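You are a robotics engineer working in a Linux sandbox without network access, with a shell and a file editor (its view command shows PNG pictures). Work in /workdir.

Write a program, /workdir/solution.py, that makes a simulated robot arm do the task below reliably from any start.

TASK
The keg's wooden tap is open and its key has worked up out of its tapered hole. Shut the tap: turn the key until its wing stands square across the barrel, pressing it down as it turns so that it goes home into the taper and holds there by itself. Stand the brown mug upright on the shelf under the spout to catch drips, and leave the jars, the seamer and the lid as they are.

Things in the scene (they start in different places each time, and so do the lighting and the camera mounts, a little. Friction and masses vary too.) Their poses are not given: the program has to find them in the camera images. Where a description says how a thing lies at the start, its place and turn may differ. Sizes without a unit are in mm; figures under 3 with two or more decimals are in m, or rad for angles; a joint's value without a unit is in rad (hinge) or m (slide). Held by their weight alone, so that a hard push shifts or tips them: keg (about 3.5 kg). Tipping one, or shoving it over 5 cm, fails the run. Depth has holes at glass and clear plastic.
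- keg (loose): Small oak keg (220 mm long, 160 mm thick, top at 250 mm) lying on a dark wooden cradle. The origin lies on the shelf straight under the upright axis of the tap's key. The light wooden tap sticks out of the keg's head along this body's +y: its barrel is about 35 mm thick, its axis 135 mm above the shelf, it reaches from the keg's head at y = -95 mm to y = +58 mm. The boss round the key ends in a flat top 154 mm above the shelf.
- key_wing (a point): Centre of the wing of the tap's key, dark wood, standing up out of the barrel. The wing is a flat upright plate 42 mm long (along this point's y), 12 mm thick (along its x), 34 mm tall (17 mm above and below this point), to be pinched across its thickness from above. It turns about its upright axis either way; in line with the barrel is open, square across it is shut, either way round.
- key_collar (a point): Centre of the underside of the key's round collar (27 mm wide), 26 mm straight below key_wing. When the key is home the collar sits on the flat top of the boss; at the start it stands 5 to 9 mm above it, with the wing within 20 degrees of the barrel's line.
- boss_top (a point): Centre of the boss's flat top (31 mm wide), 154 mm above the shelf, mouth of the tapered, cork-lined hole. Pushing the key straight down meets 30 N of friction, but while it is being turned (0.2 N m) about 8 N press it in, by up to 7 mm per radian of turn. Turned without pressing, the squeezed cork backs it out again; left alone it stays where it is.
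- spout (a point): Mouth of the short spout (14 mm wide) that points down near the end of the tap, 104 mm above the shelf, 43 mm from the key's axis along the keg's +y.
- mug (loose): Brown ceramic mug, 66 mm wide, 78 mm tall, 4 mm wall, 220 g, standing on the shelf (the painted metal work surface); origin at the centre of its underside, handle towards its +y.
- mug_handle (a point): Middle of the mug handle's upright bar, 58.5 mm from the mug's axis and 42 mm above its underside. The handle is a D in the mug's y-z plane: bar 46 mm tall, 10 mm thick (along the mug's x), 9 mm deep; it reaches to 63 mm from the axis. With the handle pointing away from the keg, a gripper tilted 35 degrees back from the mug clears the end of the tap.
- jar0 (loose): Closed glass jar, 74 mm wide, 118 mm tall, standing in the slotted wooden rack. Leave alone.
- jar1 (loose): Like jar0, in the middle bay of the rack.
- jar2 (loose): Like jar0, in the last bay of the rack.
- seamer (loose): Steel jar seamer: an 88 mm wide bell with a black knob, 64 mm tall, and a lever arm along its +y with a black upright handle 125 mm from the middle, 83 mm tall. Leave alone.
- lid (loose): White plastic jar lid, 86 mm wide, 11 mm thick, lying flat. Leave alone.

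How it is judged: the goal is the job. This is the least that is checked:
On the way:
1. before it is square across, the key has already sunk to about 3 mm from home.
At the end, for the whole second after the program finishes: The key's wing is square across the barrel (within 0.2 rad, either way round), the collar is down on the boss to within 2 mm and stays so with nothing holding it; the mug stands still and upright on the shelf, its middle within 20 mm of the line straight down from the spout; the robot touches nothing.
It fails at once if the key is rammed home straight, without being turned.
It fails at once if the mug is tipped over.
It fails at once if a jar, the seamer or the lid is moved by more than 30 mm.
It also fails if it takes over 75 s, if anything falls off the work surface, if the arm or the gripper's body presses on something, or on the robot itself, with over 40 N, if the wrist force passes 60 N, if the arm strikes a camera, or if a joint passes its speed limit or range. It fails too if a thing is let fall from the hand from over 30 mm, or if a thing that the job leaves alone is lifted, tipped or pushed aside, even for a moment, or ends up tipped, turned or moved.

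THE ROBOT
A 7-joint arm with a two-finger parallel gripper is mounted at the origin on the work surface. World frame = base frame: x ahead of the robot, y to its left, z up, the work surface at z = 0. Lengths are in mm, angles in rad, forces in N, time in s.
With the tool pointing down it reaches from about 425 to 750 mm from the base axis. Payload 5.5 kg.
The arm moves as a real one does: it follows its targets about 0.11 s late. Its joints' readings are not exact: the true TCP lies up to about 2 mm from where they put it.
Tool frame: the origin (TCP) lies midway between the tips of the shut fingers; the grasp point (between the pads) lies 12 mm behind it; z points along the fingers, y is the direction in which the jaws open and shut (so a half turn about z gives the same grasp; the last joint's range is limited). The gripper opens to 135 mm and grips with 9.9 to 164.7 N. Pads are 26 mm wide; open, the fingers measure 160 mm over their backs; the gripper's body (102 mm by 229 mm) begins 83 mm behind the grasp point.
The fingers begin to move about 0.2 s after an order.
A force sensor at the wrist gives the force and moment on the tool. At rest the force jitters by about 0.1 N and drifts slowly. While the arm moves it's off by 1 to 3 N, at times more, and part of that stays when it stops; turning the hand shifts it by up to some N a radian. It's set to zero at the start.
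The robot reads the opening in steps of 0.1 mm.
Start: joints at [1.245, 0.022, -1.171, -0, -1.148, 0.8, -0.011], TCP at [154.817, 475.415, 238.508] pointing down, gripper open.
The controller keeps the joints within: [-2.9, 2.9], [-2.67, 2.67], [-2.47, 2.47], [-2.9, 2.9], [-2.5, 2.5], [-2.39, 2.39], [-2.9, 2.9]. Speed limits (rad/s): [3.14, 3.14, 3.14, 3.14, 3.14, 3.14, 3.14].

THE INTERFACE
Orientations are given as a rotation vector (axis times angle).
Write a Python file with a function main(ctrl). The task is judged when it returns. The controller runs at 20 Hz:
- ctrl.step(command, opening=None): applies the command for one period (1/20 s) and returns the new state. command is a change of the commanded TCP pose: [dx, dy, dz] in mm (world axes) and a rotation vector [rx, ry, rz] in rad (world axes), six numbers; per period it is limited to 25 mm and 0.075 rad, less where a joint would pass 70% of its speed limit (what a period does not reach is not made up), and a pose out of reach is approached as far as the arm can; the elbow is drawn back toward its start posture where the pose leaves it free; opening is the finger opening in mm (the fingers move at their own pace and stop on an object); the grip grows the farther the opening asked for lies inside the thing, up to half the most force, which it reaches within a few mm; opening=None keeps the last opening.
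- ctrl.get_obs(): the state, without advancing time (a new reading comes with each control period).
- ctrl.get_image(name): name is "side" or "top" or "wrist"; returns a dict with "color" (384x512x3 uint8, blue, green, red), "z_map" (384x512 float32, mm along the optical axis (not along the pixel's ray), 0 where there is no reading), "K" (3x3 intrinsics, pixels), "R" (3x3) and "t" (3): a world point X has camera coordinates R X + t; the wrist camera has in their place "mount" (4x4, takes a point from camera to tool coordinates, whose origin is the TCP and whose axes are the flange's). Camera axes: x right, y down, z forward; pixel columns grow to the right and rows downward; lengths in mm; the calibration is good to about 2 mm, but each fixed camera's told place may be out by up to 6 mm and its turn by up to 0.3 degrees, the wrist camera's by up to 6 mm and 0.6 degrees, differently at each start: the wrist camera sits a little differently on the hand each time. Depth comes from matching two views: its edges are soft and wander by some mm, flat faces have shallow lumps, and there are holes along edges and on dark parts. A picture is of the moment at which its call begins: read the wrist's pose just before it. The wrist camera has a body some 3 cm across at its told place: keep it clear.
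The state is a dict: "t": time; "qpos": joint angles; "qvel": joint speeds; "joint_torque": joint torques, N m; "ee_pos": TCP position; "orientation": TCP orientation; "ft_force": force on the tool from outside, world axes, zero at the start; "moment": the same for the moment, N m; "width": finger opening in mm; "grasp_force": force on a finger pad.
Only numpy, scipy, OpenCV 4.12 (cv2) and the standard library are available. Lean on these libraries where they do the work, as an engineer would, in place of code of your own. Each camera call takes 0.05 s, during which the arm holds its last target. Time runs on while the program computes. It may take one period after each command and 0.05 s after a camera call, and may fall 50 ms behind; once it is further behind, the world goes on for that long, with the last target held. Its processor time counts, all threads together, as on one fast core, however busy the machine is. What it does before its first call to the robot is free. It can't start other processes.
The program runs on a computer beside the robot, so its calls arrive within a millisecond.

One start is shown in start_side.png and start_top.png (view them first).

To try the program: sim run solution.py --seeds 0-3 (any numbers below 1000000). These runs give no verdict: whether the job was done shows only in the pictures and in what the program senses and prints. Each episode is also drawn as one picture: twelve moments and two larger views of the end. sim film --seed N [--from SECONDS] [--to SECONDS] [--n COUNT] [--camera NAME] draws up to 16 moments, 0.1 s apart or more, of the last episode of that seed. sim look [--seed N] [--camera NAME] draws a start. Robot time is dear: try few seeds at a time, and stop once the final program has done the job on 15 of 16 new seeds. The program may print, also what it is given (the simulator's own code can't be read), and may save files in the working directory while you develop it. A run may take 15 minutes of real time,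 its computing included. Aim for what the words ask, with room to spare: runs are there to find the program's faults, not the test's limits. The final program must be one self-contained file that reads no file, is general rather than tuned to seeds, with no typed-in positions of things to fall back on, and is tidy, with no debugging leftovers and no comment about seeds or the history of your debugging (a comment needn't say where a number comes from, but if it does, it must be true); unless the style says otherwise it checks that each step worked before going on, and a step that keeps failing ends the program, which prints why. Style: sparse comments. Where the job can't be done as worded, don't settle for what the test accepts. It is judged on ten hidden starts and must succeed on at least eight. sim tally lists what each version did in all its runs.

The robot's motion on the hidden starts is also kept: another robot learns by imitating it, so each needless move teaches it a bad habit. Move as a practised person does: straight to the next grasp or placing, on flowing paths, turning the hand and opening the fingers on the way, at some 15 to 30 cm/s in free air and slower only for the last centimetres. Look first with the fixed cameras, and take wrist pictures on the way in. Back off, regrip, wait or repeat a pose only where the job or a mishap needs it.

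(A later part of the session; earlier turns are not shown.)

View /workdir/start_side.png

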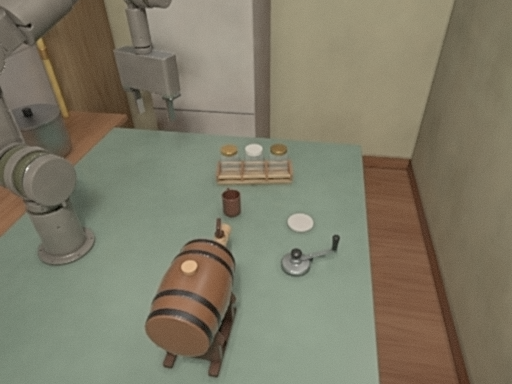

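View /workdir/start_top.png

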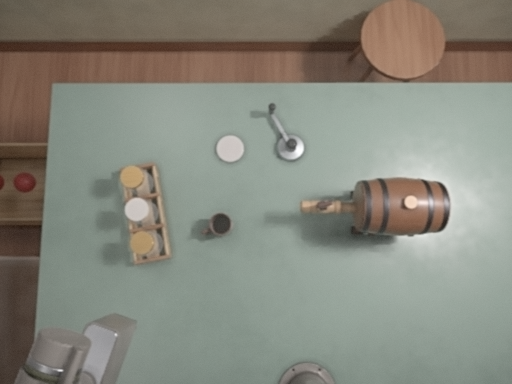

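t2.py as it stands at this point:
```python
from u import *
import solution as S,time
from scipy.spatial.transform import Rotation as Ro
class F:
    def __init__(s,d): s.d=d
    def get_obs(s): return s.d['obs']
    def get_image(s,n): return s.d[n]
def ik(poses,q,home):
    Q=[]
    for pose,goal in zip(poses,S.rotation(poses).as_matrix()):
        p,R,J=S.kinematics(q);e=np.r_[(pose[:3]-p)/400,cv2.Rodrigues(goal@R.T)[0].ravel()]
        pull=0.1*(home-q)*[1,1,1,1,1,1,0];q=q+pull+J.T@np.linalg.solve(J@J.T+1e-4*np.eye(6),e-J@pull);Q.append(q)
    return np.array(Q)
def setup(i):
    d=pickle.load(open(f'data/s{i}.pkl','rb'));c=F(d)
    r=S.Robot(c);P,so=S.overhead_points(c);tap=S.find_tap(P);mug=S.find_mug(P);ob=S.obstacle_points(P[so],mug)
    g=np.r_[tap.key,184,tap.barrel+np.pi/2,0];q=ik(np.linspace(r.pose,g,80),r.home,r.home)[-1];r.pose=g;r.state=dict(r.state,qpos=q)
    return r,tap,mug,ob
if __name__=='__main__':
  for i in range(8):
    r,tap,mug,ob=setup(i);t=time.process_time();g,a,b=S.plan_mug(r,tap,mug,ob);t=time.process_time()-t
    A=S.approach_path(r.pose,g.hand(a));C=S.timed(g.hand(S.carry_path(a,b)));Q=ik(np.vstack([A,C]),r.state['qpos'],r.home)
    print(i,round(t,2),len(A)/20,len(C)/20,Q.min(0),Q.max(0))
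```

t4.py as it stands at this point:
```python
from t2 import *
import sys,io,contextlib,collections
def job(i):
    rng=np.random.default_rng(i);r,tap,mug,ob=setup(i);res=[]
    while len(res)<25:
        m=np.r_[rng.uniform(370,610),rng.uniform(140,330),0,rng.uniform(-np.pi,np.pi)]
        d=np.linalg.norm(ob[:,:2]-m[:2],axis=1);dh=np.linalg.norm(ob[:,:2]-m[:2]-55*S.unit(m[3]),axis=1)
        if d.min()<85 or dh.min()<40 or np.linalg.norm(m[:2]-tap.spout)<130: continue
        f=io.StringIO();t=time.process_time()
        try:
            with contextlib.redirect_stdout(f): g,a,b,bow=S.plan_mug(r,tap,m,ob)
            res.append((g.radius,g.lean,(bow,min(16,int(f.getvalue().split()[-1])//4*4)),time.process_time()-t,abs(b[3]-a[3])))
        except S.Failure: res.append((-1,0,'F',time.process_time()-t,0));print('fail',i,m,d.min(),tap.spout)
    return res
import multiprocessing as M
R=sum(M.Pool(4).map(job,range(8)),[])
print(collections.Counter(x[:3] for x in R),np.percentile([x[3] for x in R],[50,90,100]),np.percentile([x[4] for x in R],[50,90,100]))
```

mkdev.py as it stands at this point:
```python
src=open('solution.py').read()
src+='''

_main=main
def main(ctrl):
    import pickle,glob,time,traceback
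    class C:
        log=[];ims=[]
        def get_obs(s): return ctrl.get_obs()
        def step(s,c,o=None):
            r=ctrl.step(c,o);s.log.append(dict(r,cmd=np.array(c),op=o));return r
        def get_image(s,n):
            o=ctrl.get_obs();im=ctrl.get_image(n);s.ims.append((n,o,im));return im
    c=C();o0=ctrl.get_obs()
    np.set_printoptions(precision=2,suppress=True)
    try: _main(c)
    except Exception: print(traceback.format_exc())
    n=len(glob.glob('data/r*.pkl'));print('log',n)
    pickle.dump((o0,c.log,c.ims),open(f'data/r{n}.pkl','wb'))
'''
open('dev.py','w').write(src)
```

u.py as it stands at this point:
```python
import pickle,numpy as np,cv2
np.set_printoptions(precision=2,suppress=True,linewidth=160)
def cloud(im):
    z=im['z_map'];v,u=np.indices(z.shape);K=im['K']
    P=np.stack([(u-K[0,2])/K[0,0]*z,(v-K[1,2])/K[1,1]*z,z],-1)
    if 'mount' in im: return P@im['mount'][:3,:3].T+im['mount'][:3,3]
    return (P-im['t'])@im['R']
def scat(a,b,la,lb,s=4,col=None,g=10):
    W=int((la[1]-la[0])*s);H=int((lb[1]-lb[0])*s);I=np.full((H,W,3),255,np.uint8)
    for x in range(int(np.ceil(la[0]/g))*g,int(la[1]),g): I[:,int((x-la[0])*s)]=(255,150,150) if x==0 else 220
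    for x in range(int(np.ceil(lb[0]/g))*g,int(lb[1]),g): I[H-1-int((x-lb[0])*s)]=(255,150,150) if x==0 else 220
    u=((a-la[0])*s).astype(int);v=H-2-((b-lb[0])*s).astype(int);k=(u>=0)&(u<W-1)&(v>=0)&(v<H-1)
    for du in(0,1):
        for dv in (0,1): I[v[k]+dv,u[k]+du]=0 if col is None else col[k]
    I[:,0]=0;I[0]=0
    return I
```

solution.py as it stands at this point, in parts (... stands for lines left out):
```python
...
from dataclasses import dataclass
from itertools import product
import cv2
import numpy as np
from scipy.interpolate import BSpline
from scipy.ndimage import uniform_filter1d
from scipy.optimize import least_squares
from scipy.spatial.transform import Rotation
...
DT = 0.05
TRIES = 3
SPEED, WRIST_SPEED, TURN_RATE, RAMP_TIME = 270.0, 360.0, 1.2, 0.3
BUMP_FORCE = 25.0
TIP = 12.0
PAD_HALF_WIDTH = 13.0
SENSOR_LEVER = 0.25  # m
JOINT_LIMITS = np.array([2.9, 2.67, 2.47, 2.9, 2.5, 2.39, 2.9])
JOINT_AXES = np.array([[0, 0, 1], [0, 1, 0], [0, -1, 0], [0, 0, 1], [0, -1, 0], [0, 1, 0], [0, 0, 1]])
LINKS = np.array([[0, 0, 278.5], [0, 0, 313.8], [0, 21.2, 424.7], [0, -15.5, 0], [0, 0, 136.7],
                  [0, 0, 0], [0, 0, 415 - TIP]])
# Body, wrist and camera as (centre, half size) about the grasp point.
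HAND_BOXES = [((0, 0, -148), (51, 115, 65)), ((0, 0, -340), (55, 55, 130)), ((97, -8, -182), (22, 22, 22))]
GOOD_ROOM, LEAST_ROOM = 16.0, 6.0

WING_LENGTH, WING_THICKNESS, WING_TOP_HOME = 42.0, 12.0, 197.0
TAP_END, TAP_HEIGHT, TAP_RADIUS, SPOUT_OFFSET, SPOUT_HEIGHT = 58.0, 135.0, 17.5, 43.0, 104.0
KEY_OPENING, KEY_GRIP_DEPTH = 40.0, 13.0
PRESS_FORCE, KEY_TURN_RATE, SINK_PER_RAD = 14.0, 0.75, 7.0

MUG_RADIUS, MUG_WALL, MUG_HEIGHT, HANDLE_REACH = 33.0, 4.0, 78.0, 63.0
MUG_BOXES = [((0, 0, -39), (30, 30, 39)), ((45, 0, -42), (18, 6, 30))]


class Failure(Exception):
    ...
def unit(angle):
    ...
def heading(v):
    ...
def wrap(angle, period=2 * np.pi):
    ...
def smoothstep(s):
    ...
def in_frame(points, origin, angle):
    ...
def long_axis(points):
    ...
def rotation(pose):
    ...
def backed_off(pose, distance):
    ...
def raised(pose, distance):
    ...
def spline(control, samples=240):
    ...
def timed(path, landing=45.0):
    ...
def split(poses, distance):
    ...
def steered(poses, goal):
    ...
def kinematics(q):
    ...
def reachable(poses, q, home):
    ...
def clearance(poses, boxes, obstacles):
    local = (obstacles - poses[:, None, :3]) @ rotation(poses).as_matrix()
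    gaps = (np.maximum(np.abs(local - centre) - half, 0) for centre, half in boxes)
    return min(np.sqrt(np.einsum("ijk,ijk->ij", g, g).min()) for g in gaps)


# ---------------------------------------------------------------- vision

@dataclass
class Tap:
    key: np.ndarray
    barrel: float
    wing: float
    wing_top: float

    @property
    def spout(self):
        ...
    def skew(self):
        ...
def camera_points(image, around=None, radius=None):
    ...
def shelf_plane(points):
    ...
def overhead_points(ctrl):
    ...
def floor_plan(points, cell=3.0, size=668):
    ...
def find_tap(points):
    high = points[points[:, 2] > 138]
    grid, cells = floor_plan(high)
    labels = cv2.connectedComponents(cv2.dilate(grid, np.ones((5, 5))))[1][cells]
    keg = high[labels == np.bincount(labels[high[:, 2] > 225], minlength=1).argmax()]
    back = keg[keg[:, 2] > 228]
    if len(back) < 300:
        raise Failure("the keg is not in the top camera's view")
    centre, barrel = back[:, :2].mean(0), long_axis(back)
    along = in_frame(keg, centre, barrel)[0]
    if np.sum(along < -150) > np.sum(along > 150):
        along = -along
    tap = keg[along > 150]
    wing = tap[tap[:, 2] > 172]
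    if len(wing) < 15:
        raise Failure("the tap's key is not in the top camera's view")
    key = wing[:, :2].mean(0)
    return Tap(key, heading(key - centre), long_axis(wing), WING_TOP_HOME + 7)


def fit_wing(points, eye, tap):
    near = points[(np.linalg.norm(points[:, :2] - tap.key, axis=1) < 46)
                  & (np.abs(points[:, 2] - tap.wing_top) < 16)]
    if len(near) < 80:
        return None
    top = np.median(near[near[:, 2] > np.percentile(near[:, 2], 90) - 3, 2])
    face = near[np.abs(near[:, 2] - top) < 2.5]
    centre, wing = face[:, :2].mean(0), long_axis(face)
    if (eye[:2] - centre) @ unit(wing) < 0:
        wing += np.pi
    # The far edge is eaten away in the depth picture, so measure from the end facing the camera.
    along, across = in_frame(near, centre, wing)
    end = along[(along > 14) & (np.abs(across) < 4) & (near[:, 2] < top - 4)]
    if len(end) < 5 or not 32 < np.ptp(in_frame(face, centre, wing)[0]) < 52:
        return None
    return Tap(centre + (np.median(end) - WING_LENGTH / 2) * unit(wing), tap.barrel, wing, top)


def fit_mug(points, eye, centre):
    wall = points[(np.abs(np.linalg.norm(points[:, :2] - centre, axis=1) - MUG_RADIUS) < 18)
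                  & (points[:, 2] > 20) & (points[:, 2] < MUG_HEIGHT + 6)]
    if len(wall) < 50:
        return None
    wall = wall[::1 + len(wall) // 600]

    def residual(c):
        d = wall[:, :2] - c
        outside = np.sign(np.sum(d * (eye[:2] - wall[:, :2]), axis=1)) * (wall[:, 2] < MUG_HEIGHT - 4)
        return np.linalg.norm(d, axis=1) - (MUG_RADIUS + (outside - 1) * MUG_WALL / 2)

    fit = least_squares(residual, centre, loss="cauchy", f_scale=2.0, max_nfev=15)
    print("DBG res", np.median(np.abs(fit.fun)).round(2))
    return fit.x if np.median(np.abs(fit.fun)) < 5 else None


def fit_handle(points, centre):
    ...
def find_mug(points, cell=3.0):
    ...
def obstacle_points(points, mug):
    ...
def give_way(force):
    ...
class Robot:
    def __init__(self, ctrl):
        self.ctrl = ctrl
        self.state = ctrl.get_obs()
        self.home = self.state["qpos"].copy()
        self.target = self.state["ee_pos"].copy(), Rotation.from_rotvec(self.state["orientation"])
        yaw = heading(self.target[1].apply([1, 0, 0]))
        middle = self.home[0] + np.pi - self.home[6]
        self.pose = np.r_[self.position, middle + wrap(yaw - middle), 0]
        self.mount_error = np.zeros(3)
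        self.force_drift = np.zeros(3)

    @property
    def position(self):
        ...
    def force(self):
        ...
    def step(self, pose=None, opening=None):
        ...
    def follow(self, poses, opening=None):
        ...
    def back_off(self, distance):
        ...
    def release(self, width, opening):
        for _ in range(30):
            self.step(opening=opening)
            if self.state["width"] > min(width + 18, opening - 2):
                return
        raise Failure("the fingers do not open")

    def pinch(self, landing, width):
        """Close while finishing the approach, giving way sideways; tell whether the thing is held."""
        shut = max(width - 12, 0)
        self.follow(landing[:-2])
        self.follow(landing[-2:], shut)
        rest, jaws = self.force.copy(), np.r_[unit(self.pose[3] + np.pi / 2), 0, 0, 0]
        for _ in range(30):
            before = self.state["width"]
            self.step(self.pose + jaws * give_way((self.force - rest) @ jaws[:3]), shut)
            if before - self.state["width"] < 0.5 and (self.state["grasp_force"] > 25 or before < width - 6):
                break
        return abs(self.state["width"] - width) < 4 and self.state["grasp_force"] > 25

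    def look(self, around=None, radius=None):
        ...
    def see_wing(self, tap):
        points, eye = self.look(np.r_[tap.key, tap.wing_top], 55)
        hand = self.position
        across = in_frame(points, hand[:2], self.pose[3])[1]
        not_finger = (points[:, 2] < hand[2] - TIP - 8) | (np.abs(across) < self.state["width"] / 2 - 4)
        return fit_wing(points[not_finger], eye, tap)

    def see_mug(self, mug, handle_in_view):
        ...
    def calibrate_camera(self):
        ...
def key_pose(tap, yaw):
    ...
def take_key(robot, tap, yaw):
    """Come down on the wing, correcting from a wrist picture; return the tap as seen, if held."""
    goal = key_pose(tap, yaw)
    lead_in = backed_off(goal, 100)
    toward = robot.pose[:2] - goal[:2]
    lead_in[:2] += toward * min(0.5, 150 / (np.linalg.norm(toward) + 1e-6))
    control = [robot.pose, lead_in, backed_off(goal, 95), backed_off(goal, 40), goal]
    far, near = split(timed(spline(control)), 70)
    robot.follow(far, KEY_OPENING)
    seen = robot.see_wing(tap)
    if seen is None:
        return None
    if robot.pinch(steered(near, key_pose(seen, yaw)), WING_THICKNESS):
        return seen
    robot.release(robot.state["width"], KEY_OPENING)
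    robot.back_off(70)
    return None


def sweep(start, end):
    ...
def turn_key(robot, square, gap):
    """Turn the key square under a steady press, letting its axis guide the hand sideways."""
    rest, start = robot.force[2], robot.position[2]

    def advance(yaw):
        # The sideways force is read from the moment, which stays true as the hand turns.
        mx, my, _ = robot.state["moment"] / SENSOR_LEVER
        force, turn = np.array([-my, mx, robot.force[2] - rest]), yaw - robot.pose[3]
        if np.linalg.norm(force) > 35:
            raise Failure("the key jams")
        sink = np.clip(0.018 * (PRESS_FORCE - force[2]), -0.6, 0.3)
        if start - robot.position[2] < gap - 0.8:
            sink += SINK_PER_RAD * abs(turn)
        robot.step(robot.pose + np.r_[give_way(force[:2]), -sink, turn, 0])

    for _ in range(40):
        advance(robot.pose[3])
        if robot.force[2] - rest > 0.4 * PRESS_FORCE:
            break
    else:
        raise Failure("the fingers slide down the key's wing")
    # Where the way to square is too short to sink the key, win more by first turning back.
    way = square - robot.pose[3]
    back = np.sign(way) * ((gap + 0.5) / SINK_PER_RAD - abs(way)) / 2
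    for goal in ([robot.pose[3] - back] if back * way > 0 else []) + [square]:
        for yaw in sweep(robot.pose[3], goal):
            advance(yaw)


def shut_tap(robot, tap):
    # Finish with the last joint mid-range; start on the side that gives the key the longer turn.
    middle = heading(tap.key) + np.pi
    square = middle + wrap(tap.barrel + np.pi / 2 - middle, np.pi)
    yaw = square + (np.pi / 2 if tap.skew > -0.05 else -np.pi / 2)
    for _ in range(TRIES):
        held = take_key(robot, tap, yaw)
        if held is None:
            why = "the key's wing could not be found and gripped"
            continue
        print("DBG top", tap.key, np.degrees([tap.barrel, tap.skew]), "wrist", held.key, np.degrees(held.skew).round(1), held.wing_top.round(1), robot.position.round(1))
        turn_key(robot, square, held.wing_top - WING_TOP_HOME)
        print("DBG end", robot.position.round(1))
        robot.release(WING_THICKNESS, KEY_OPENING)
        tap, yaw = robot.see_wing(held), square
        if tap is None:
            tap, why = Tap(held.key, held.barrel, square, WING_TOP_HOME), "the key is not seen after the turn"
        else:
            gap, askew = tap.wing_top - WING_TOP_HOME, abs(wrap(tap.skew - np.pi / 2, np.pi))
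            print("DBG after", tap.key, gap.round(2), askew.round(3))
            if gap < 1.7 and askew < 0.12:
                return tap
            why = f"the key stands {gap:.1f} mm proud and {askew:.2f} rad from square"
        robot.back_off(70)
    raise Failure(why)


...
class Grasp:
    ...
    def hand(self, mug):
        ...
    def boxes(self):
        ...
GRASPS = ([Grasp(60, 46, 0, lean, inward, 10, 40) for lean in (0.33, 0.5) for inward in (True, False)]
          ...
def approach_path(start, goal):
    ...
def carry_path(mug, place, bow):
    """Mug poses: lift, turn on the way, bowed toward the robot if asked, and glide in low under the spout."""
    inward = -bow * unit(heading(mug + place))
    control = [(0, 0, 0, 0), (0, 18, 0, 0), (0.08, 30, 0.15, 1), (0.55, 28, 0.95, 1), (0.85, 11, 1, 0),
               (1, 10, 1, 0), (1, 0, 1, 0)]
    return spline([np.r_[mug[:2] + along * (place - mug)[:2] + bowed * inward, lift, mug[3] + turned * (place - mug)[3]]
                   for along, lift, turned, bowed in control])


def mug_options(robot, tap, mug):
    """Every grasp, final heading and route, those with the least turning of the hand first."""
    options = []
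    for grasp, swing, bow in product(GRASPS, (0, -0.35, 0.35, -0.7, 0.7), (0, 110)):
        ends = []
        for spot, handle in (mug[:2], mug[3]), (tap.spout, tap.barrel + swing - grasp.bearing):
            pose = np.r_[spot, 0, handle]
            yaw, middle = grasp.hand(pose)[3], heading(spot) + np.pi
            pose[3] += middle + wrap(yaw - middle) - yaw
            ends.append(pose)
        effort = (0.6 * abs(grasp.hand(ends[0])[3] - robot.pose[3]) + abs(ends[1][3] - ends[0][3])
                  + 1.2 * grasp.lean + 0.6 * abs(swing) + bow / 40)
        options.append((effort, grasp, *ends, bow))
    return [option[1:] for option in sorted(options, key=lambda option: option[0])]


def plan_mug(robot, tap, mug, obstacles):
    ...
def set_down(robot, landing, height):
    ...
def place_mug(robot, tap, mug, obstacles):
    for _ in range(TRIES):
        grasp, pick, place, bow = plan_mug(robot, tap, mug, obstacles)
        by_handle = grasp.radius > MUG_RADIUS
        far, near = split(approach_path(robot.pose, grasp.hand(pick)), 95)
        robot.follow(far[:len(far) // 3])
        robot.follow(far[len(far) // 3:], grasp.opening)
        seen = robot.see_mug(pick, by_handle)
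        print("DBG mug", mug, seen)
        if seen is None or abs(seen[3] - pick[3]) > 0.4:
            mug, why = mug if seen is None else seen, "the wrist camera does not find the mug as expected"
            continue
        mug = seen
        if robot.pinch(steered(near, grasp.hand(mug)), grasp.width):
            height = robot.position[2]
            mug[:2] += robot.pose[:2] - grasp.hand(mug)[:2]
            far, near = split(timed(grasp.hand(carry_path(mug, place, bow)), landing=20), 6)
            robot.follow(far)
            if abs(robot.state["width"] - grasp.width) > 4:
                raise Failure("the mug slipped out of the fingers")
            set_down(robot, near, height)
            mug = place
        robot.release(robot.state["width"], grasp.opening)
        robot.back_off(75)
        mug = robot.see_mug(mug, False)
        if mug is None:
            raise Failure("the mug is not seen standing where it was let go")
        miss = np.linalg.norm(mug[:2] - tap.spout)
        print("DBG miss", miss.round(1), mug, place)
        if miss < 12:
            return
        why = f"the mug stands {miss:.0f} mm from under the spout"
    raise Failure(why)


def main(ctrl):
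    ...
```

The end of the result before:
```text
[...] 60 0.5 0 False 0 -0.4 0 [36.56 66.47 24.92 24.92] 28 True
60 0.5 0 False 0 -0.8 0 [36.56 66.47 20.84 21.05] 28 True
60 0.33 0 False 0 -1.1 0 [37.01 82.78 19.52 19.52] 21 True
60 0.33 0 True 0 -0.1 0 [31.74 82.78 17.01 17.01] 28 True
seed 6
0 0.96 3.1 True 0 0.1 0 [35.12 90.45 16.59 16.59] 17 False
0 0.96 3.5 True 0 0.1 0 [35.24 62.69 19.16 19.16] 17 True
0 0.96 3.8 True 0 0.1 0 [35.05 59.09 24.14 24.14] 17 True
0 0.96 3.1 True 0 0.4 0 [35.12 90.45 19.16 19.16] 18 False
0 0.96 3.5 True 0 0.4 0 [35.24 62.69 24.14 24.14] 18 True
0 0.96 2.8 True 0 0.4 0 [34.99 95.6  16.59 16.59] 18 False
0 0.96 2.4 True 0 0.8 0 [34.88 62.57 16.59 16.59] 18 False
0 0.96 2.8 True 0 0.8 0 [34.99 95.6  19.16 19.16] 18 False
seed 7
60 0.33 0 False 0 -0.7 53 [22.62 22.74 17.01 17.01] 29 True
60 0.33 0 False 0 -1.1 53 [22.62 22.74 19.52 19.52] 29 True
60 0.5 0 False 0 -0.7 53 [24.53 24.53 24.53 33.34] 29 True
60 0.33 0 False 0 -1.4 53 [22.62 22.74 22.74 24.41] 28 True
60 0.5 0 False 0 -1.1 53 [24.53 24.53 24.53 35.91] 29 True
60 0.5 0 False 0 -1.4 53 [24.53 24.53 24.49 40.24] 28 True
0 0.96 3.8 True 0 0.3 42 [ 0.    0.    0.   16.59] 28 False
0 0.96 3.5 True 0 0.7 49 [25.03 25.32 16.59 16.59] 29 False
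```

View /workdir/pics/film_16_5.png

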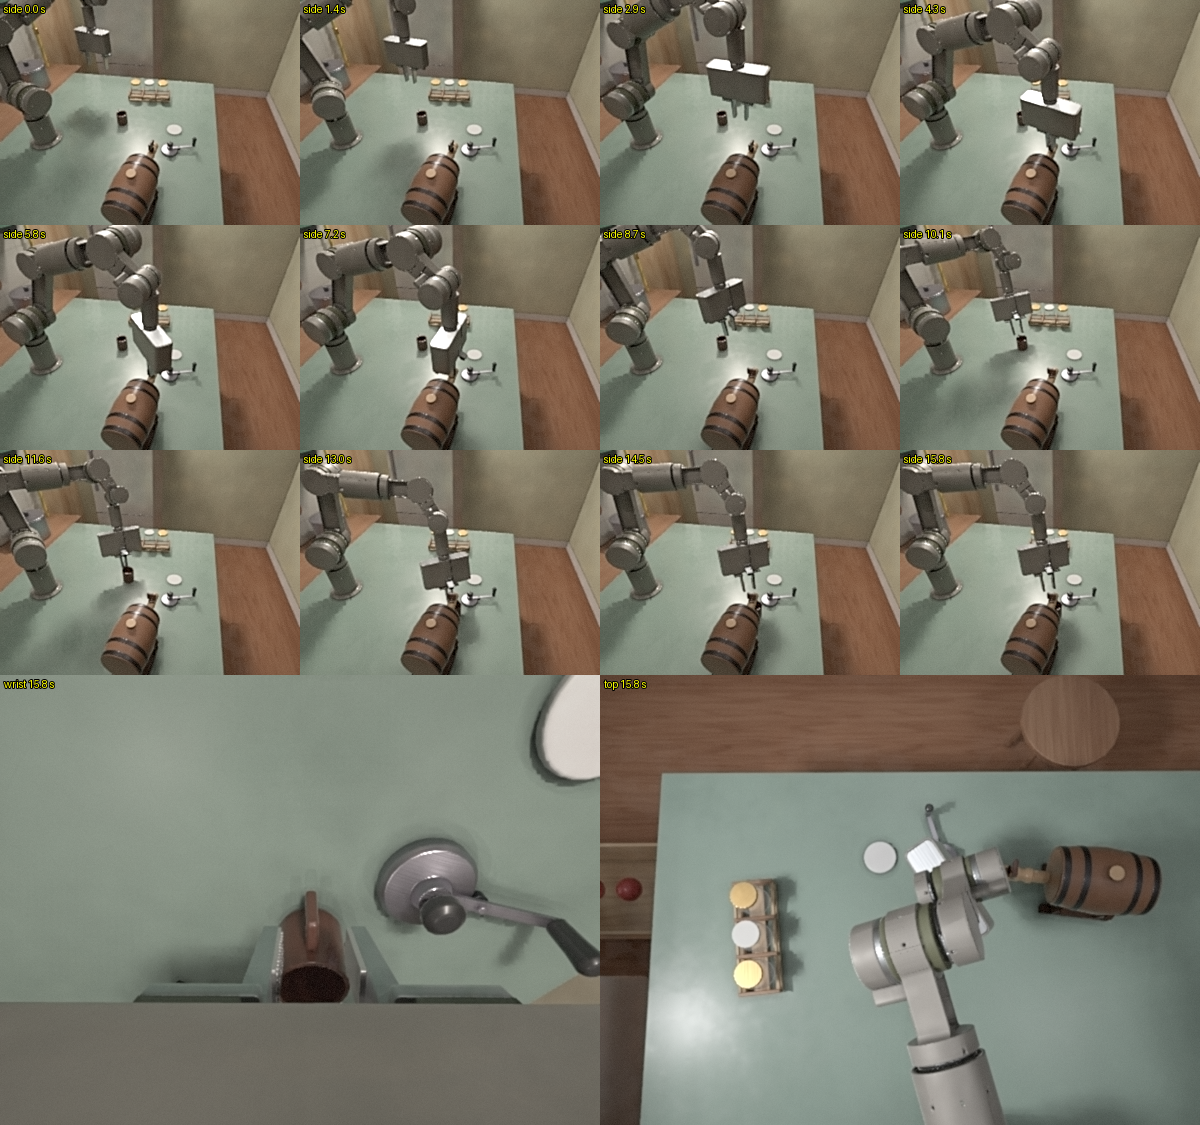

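```bash
cd /workdir; python3 - <<'E'
s=open('solution.py').read()
def rep(a,b,n=1):
    global s
    assert s.count(a)>=1,a
    s=s.replace(a,b)
rep("rest, jaws = self.force.copy(), np.r_","self.free_force, jaws = self.force.copy(), np.r_")
rep("(self.force - rest) @ jaws","(self.force - self.free_force) @ jaws")
rep("        self.force_drift = np.zeros(3)\n","        self.force_drift = np.zeros(3)\n        self.free_force = np.zeros(3)\n")
rep("rest, start = robot.force[2], robot.position[2]","rest, start = robot.free_force[2], robot.position[2]")
rep("np.abs(fit.fun)) < 5","np.abs(fit.fun)) < 7")
rep("tap.skew > -0.05","tap.skew > -0.03")
open('solution.py','w').write(s)
E
cat > t5.py <<'E'
from t2 import *
o0,log,ims=pickle.load(open('data/r4.pkl','rb'))
n,o,im=ims[3];r,tap,mug,ob=setup(6);r.state=o;r.pose=np.r_[r.position,tap.barrel+np.pi/2,0];tap.key=np.array([429.71,-13.04]);ob[:,:2]+=[1.9,3];mug=np.array([474.49,169.27,0,-2.46])
for g,a,b,bow in S.mug_options(r,tap,mug)[:5]:
    A=S.approach_path(r.pose,g.hand(a));P=S.carry_path(a,b,bow);C=S.timed(g.hand(P))
    Q=ik(np.vstack([A,C]),r.state['qpos'],r.home);d=abs(np.diff(Q,axis=0))
    print(round(g.bearing,1),bow,d.max(0),d.max(1).argmax(),len(A),abs(Q).max(0),Q[:,2].max(),S.clearance(np.vstack([A[15:],C]),g.boxes,ob))
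Q=np.array([l['qpos'] for l in log]);print(abs(Q).max(0),Q[:,2].max(),abs(np.diff(Q,axis=0)).max(0))
E
python3 t5.py
```

```text
DBG res 2.74
DBG score 122.0
3.5 0 [0.02 0.04 0.06 0.02 0.03 0.05 0.02] 70 62 [0.67 1.12 1.5  0.52 1.23 1.92 0.62] -0.34810074257511503 28.540252578044328
3.8 0 [0.03 0.04 0.06 0.02 0.02 0.04 0.02] 71 63 [0.84 0.92 1.5  0.62 1.23 1.54 0.78] -0.6112468554745336 29.889450988404054
3.1 0 [0.02 0.05 0.05 0.02 0.07 0.07 0.02] 38 60 [0.49 1.32 1.5  0.39 1.23 2.37 0.47] -0.10951045087937661 26.397029510707842
3.1 0 [0.02 0.05 0.07 0.03 0.07 0.07 0.04] 38 60 [0.63 1.32 1.5  0.52 1.23 2.37 0.62] -0.10951045087937661 28.5417880408593
2.8 0 [0.02 0.15 0.22 0.05 0.27 0.27 0.06] 37 57 [0.46 1.45 1.5  0.39 1.23 2.78 0.47] 0.04456569282639433 26.396079345221928
[1.24 1.12 1.5  0.52 1.33 1.89 1.72] -0.32864494944116474 [0.04 0.04 0.05 0.02 0.03 0.04 0.05]
```

```bash
cd /workdir; python3 - <<'E'
s=open('solution.py').read()
a=s.index("    control = [(0, 0, 0, 0)");b=s.index("def mug_options")
s=s[:a]+'''    way = place - mug
    control = [(0, 0, 0, 0), (0, 18, 0, 0), (0.08, 30, 0.15, 1), (0.55, 28, 0.95, 1), (0.85, 12, 1, 0),
               (1, 10, 1, 0), (1, 0, 1, 0)]
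    path = spline([mug + np.r_[along * way[:2] + bowed * inward, lift, turned * way[3]]
                   for along, lift, turned, bowed in control])
    headroom = 10 + 20 * smoothstep((np.linalg.norm(path[:, :2] - place[:2], axis=1) - 50) / 70)
    path[:, 2] = np.minimum(path[:, 2], headroom)
    return path


'''+s[b:]
s=s.replace("GOOD_ROOM, LEAST_ROOM = 16.0","GOOD_ROOM, LEAST_ROOM = 15.0")
open('solution.py','w').write(s)
E
OMP_NUM_THREADS=1 python3 t4.py | grep -v DBG; python3 mkdev.py; sim run dev.py --seeds 10-15 | grep -v -e "DBG res" -e drawn | cut -c1-230
```

```text
Counter({(60, 0.33, (0, 16)): 145, (0, 0.96, (0, 16)): 39, (0, 0.96, (110, 16)): 8, (0, 0.96, (0, 12)): 3, (60, 0.33, (110, 16)): 2, (60, 0.33, (110, 8)): 1, (0, 0.96, (110, 8)): 1, (0, 0.96, (0, 8)): 1}) [0.04 0.23 1.31] [0.63 2.13 3.97]
seed 10: ran (16.75 s)
  peaks (forces smoothed over 0.04 s; joint_speed as a share of its limit): {'wrist_N': 15.28, 'joint_speed': 0.53}
  printed:
    DBG score 131.7
    DBG top [ 535.48 -199.56] [77.43 -5.93] wrist [ 535.25 -199.7 ] -8.9 202.6 [ 536.2 -199.   190.4]
    DBG end [ 534.5 -199.6  183.9]
    DBG after [ 535.88 -199.69] -0.81 0.02
    DBG plan (Grasp(radius=60, height=46, bearing=0, lean=0.33, camera_inward=False, width=10, opening=40), array([537.04, 316.4 ,   0.  ,   4.17]), array([ 545.24, -157.72,    0.  ,    2.05]), 0) 17
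    DBG mug [537.04 316.4    0.    -2.11] [534.22 316.88   0.     4.17]
    DBG down 0.4 0.4 [0.4 0.5 1.1]
    DBG miss 0.9 [ 545.74 -157.01    0.      2.05] [ 545.24 -157.72    0.      2.05]
    The tap is shut and the mug stands under the spout.
    log 8
seed 11: ran (16.25 s)
  peaks (forces smoothed over 0.04 s; joint_speed as a share of its limit): {'wrist_N': 13.84, 'joint_speed': 0.33}
  printed:
    DBG score 120.4
    DBG top [ 447.94 -201.24] [73.44  1.19] wrist [ 453.88 -199.34] 1.9 205.0 [ 454.3 -199.   192.7]
    DBG end [ 455.3 -199.5  183.8]
    DBG after [ 454.28 -199.83] -0.24 0.022
    DBG plan (Grasp(radius=0, height=50, bearing=2.791592653589793, lean=0.96, camera_inward=True, width=66.0, opening=100), array([438.47, 280.37,   0.  ,  -2.86]), array([ 466.54, -158.61,    0.  ,   -2.21]), 0) 17
    DBG mug [438.47 280.37   0.    -2.86] [439.28 278.8    0.    -2.86]
    DBG down 0.2 0.0 [0.7 0.4 0.6]
    DBG miss 1.6 [ 465.36 -157.49    0.     -2.21] [ 466.54 -158.61    0.     -2.21]
    The tap is shut and the mug stands under the spout.
    log 10
seed 12: ran (15.45 s)
  peaks (forces smoothed over 0.04 s; joint_speed as a share of its limit): {'wrist_N': 16.12, 'joint_speed': 0.52}
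  printed:
    DBG score 117.8
    DBG top [ 462.52 -108.78] [78.46 -7.97] wrist [ 461.36 -113.81] -7.0 203.6 [ 462.1 -113.1  191.3]
    DBG end [ 461.1 -113.5  184.4]
    DBG after [ 461.8  -113.68] -0.03 0.023
    DBG plan (Grasp(radius=60, height=46, bearing=0, lean=0.33, camera_inward=False, width=10, opening=40), array([407.14, 193.72,   0.  ,   1.82]), array([470.41, -71.55,   0.  ,   1.72]), 0) 20
    DBG mug [407.14 193.72   0.     1.82] [405.96 193.52   0.     1.83]
    DBG down 0.6 0.3 [0.8 0.7 1.2]
    DBG miss 1.3 [471.28 -70.63   0.     1.72] [470.41 -71.55   0.     1.72]
    The tap is shut and the mug stands under the spout.
    log 7
seed 13: ran (17.9 s)
  peaks (forces smoothed over 0.04 s; joint_speed as a share of its limit): {'wrist_N': 13.95, 'joint_speed': 0.41}
  printed:
    DBG score 120.6
    DBG top [626.51 -44.75] [81.18  5.68] wrist [621.53 -50.1 ] 0.7 205.4 [621.9 -50.4 193.2]
    DBG end [621.9 -50.1 184.4]
    DBG top [621.53 -50.1 ] [ 81.18 -90.  ] wrist [622.52 -49.77] 90.0 196.6 [622.8 -49.2 184.4]
    DBG end [622.9 -49.2 184.2]
    DBG after [622.9  -49.21] -0.32 0.022
    DBG plan (Grasp(radius=60, height=46, bearing=0, lean=0.33, camera_inward=False, width=10, opening=40), array([601.14, 198.7 ,   0.  ,   2.12]), array([629.5 ,  -6.72,   0.  ,   2.12]), 0) 17
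    DBG mug [601.14 198.7    0.     2.12] [600.15 199.82   0.     2.1 ]
    DBG down 0.8 0.3 [0.6 0.9 1.3]
    DBG miss 1.1 [629.92  -5.68   0.     2.12] [629.5   -6.72   0.     2.12]
    The tap is shut and the mug stands under the spout.
    log 9
seed 14: ran (15.95 s)
  peaks (forces smoothed over 0.04 s; joint_speed as a share of its limit): {'wrist_N': 16.52, 'joint_speed': 0.57}
  printed:
    DBG score 144.4
    DBG top [ 485.1  -173.75] [102.67   3.64] wrist [ 487.75 -178.36] 2.6 203.0 [ 487.7 -178.6  191. ]
    DBG end [ 487.9 -178.7  184.1]
    DBG after [ 487.93 -178.6 ] -1.1 0.02
    DBG plan (Grasp(radius=60, height=46, bearing=0, lean=0.33, camera_inward=True, width=10, opening=40), array([573.45, 290.25,   0.  ,   0.09]), array([ 478.5 , -136.65,    0.  ,    1.09]), 0) 17
    DBG mug [573.45 290.25   0.     0.09] [572.17 288.14   0.     0.04]
    DBG down -0.3 -0.2 [-0.4  0.2  0.6]
    DBG miss 2.1 [ 477.52 -134.74    0.      1.09] [ 478.5  -136.65    0.      1.09]
    The tap is shut and the mug stands under the spout.
    log 11
seed 15: ran (15.65 s)
  peaks (forces smoothed over 0.04 s; joint_speed as a share of its limit): {'wrist_N': 16.98, 'joint_speed': 0.32}
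  printed:
    DBG score 139.2
    DBG top [448.72 -15.1 ] [74.99 -4.24] wrist [449.4  -20.96] -3.8 202.6 [449.6 -20.8 190.2]
    DBG end [450.8 -20.7 184. ]
    DBG after [449.91 -20.03] -0.77 0.031
    DBG plan (Grasp(radius=0, height=50, bearing=2.441592653589793, lean=0.96, camera_inward=True, width=66.0, opening=100), array([492.05, 176.25,   0.  ,  -1.46]), array([461.05,  21.5 ,   0.  ,  -1.48]), 0) 19
    DBG mug [492.05 176.25   0.    -1.46] [490.42 177.82   0.    -1.46]
    DBG down 0.6 -0.2 [-1.  -0.1  1.4]
    DBG miss 0.4 [461.42  21.53   0.    -1.48] [461.05  21.5    0.    -1.48]
    The tap is shut and the mug stands under the spout.
    log 12
6 run
```

```bash
cd /workdir; cat > t6.py <<'E'
from u import *
import solution as S,sys,re,io,contextlib
from scipy.spatial.transform import Rotation as Ro
class F:
    def get_obs(s): return s.o
    def get_image(s,n): return s.im
rows=[]
for n in range(1,int(sys.argv[1])+1):
    o0,log,ims=pickle.load(open(f'data/r{n}.pkl','rb'));c=F();c.o=o0;r=S.Robot(c)
    c.im=ims[0][2];tap=S.find_tap(S.overhead_points(c)[0]);c.im=ims[1][2];r.calibrate_camera();out=[]
    for k in (2,3):
        _,c.o,c.im=ims[k];r.state=c.o;r.pose=np.r_[r.position,S.heading(Ro.from_rotvec(c.o['orientation']).apply([1,0,0])),0]
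        t=r.see_wing(tap);tap=t or tap
        P,eye=r.look(np.r_[tap.key,197],70);al,ac=S.in_frame(P,tap.key,tap.barrel)
        e=P[(al>44)&(al<54)&(abs(ac)<5)&(abs(P[:,2]-150)<10),2]
        B=P[(abs(P[:,2]-148)<6)&(abs(ac)<25)&(al>-90)&(abs(al)>25)];a2,c2=S.in_frame(B,tap.key,tap.barrel)
        out.append(t and np.round([t.wing_top,np.median(e),t.wing_top-np.median(e),np.degrees(t.skew),np.degrees(np.polyfit(a2,c2,1)[0])],1))
        if t is None:
            al,ac=S.in_frame(P,tap.key,r.pose[3]);m=(P[:,2]>140)&(abs(al)<45)&(abs(ac)<45);al,ac,z=al[m],ac[m],P[m,2];hi=z>181
            cv2.imwrite('pics/d.png',np.hstack([c.im['color'][24:],scat(al[hi],ac[hi],(-45,45),(-45,45)),scat(al,z,(-45,45),(140,230)),scat(ac,z,(-45,45),(140,230))]))
    print(n,out,round(c.o['width'],1))
E
python3 t6.py 12
```

View /workdir/pics/d.png

```text
1 [array([204.7, 151.8,  52.9,  -7. ,  -2.1]), array([197.6, 152. ,  45.5,  89.4,   1. ])] 32.9
2 [array([203.9, 151.7,  52.1,   6.1,   0.9]), array([196.6, 151.9,  44.7, -89.6,   1.4])] 32.7
3 [array([204. , 151.5,  52.5,  -8.2,   2.2]), array([196.2, 151.1,  45. , -88.5,   1.8])] 32.7
4 [array([203. , 151.8,  51.2,  10.3,  -0.1]), array([196.8, 151.6,  45.2, -88.3,   1.1])] 32.7
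5 [array([204.4, 152. ,  52.4,   2.1,   1.4]), array([196.4, 151.3,  45. , -88.2,   1.4])] 32.7
6 [array([203.6, 152.1,  51.5,   1.1,   1.3]), array([197.3, 151.8,  45.4, -88.6,   1.8])] 32.7
7 [array([203.6, 151.6,  52. ,  -7. ,  -1.7]), array([197. , 151.6,  45.3,  88.7,   2. ])] 32.7
8 [array([202.6, 151.5,  51.1,  -8.9,  -1.9]), array([196.2, 150.9,  45.3,  88.9,   2.2])] 32.7
9 [array([205.4, 151.6,  53.8,   0.7,   1.1]), None] 32.7
10 [None, array([205.1, 151.9,  53.1,   1.9,   0.6])] 40.0
11 [array([203.1, 151.6,  51.5,   2.6,  -0.3]), array([195.9, 150.7,  45.2, -88.8,   0.9])] 32.7
12 [None, array([202.6, 150.9,  51.6,  -3.8,  -0.1])] 40.0
```

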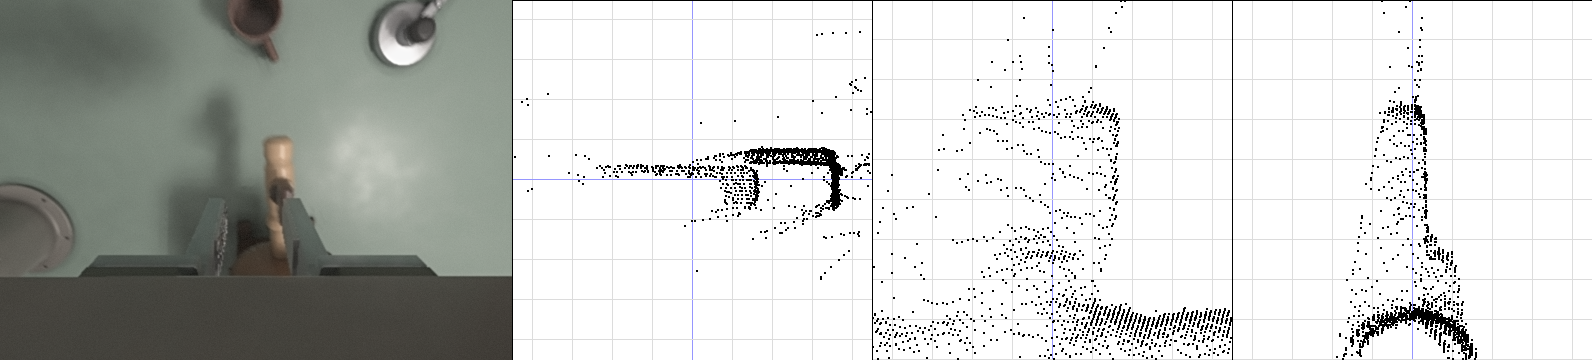

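```bash
cd /workdir; python3 t6.py 9 | tail -1
```

View /workdir/pics/d.png

```text
9 [array([205.4, 151.6,  53.8,   0.7,   1.1]), None] 32.7
```

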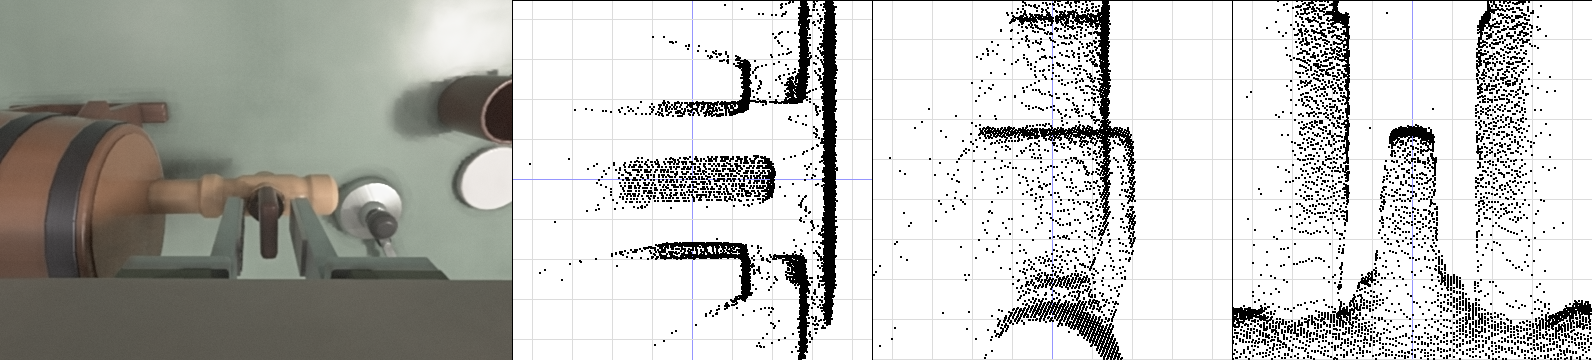

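```bash
cd /workdir; python3 - <<'E'
s=open('solution.py').read()
def rep(a,b,n=1):
    global s
    assert s.count(a)>=1,a
    s=s.replace(a,b)
a=s.index("def fit_wing");b=s.index("def fit_mug")
s=s[:a]+'''def fit_wing(points, eye, tap):
    near = points[(np.linalg.norm(points[:, :2] - tap.key, axis=1) < 46) & (np.abs(points[:, 2] - WING_TOP_HOME) < 18)]
    if len(near) < 80:
        return None
    top = np.median(near[near[:, 2] > np.percentile(near[:, 2], 90) - 3, 2])
    face = near[np.abs(near[:, 2] - top) < 2.5]
    face = face[np.linalg.norm(face[:, :2] - np.median(face[:, :2], axis=0), axis=1) < 25]
    if len(face) < 40:
        return None
    centre, wing = face[:, :2].mean(0), long_axis(face)
    if (eye[:2] - centre) @ unit(wing) < 0:
        wing += np.pi
    length, thickness = np.sqrt(12) * np.std(in_frame(face, centre, wing), axis=1)
    # The far edge is eaten away in the depth picture, so measure from the end facing the camera.
    along, across = in_frame(near, centre, wing)
    end = along[(np.abs(along - 20) < 7) & (np.abs(across) < 4) & (near[:, 2] < top - 4)]
    if len(end) < 5 or abs(length - WING_LENGTH) > 10 or abs(thickness - WING_THICKNESS) > 5:
        return None
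    key = centre + (np.median(end) - WING_LENGTH / 2) * unit(wing)
    # Measured against the barrel in the same picture, the key's height is free of the arm's errors.
    along, across = in_frame(points, key, tap.barrel)
    barrel_top = TAP_HEIGHT + TAP_RADIUS
    crest = points[(np.abs(along - 49) < 5) & (np.abs(across) < 4) & (np.abs(points[:, 2] - barrel_top) < 8), 2]
    error = np.percentile(crest, 75) - barrel_top if len(crest) > 10 else 0
    print("DBG fit", round(length, 1), round(thickness, 1), len(end), len(crest), round(error, 1))
    return Tap(key, tap.barrel, wing, top, top - error - WING_TOP_HOME)


'''+s[b:]
rep("    wing_top: float\n","    wing_top: float\n    gap: float\n")
rep("long_axis(wing), WING_TOP_HOME + 7)","long_axis(wing), WING_TOP_HOME + USUAL_GAP, USUAL_GAP)")
rep("WING_LENGTH, WING_THICKNESS, WING_TOP_HOME = 42.0, 12.0, 197.0","WING_LENGTH, WING_THICKNESS, WING_TOP_HOME, USUAL_GAP = 42.0, 12.0, 197.0, 7.0")
rep("tap.wing_top], 55)","tap.wing_top], 65)")
rep("square, held.wing_top - WING_TOP_HOME)","square, held.gap)")
rep("Tap(held.key, held.barrel, square, WING_TOP_HOME)","Tap(held.key, held.barrel, square, WING_TOP_HOME, 0)")
rep("gap, askew = tap.wing_top - WING_TOP_HOME, abs","gap, askew = tap.gap, abs")
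rep("gap < 1.7","gap < 1.4")
rep("held.wing_top.round(1)","held.gap.round(1)")
rep("KEY_OPENING, KEY_GRIP_DEPTH = 40.0, 13.0","VIEWING_OPENING, KEY_OPENING, KEY_GRIP_DEPTH = 80.0, 40.0, 13.0")
rep('''goal]
    far, near = split(timed(spline(control)), 70)
    robot.follow(far, KEY_OPENING)
    seen = robot.see_wing(tap)
    if seen is None:
        return None
    if robot.pinch(steered(near, key_pose(seen, yaw)), WING_THICKNESS):''','''goal]
    far, near = split(timed(spline(control)), 60)
    robot.follow(far, VIEWING_OPENING)
    seen = robot.see_wing(tap)
    if seen is None:
        print("DBG RETRY wing")
        return None
    if robot.pinch(steered(near, key_pose(seen, yaw)), KEY_OPENING, WING_THICKNESS):''')
rep("def pinch(self, landing, width):","def pinch(self, landing, opening, width):")
rep("self.follow(landing[:-2])","self.follow(landing[:-2], opening)")
rep("grasp.hand(mug)), grasp.width)","grasp.hand(mug)), grasp.opening, grasp.width)")
rep("robot.follow(far[len(far) // 3:], grasp.opening)","robot.follow(far[len(far) // 3:], max(grasp.opening, VIEWING_OPENING))")
open('solution.py','w').write(s)
E
sed -i 's/t.wing_top-np.median(e)/t.gap/' t6.py; python3 t6.py 12
cat > t7.py <<'E'
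from u import *
import sys
T=[]
for n in sys.argv[1:]:
    o0,log,ims=pickle.load(open(f'data/r{n}.pkl','rb'))
    T.append(np.hstack([i[2]['color'][:320,60:450] for i in ([ims[2],ims[3]]+ims[-2:])]))
cv2.imwrite('pics/d.png',np.vstack(T))
E
python3 t7.py 7 8 9 10 11
```

View /workdir/pics/d.png

```text
DBG fit 37.4 9.0 60 62 0.2
DBG fit 38.7 10.0 99 107 0.0
1 [array([204.6, 151.8,   7.4,  -6.9,  -2.1]), array([197.5, 152.1,   0.5,  89.4,   1. ])] 32.9
DBG fit 37.8 9.8 39 55 -0.4
DBG fit 38.7 9.8 96 107 -0.1
2 [array([203.9, 151.7,   7.3,   6.1,   0.9]), array([196.6, 151.9,  -0.3, -89.6,   1.4])] 32.7
DBG fit 37.1 9.4 34 48 -0.6
DBG fit 38.6 9.9 75 110 -1.0
3 [array([204. , 151.5,   7.6,  -8.2,   2.2]), array([196.2, 151.1,   0.1, -88.4,   1.8])] 32.7
DBG fit 38.3 9.4 32 56 -0.2
DBG fit 38.9 9.8 101 111 -0.5
4 [array([203. , 151.8,   6.2,  10.4,  -0.1]), array([196.8, 151.6,   0.3, -88.3,   1.1])] 32.7
DBG fit 37.7 9.3 38 58 -0.0
DBG fit 38.3 9.7 100 106 -0.7
5 [array([204.4, 152. ,   7.4,   2.1,   1.4]), array([196.4, 151.3,   0.1, -88.2,   1.4])] 32.7
DBG fit 38.0 9.5 37 54 0.2
DBG fit 38.5 9.6 88 104 -0.2
6 [array([203.6, 152.1,   6.4,   1.1,   1.3]), array([197.2, 151.8,   0.5, -88.6,   1.8])] 32.7
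DBG fit 38.9 8.7 59 65 -0.3
DBG fit 39.4 10.1 94 111 -0.3
7 [array([203.5, 151.6,   6.8,  -7.8,  -1.8]), array([197. , 151.7,   0.3,  88.7,   2. ])] 32.7
DBG fit 34.8 9.0 57 65 -0.7
DBG fit 38.3 10.0 94 99 -1.0
8 [array([202.6, 151.5,   6.2,  -8.9,  -1.9]), array([196.2, 150.9,   0.2,  88.9,   2.2])] 32.7
DBG fit 38.2 9.8 38 53 -0.5
DBG fit 38.0 10.2 109 111 -0.1
9 [array([205.4, 151.6,   9. ,   0.7,   1.1]), array([196.6, 151.9,  -0.3, -87.8,   1.9])] 32.7
DBG fit 37.4 10.0 50 43 -0.3
DBG fit 36.8 9.6 48 42 -0.3
10 [array([205. , 151.7,   8.3,   1.2,   1.7]), array([205. , 151.9,   8.3,   1.9,   0.6])] 40.0
DBG fit 37.8 9.6 27 53 -0.4
DBG fit 38.3 9.7 91 110 -1.3
11 [array([203.1, 151.6,   6.5,   2.6,  -0.3]), array([195.9, 150.7,   0.2, -88.8,   0.9])] 32.7
DBG fit 38.6 9.6 53 77 -1.0
12 [None, array([202.6, 150.9,   6.5,  -3.8,  -0.1])] 40.0
```

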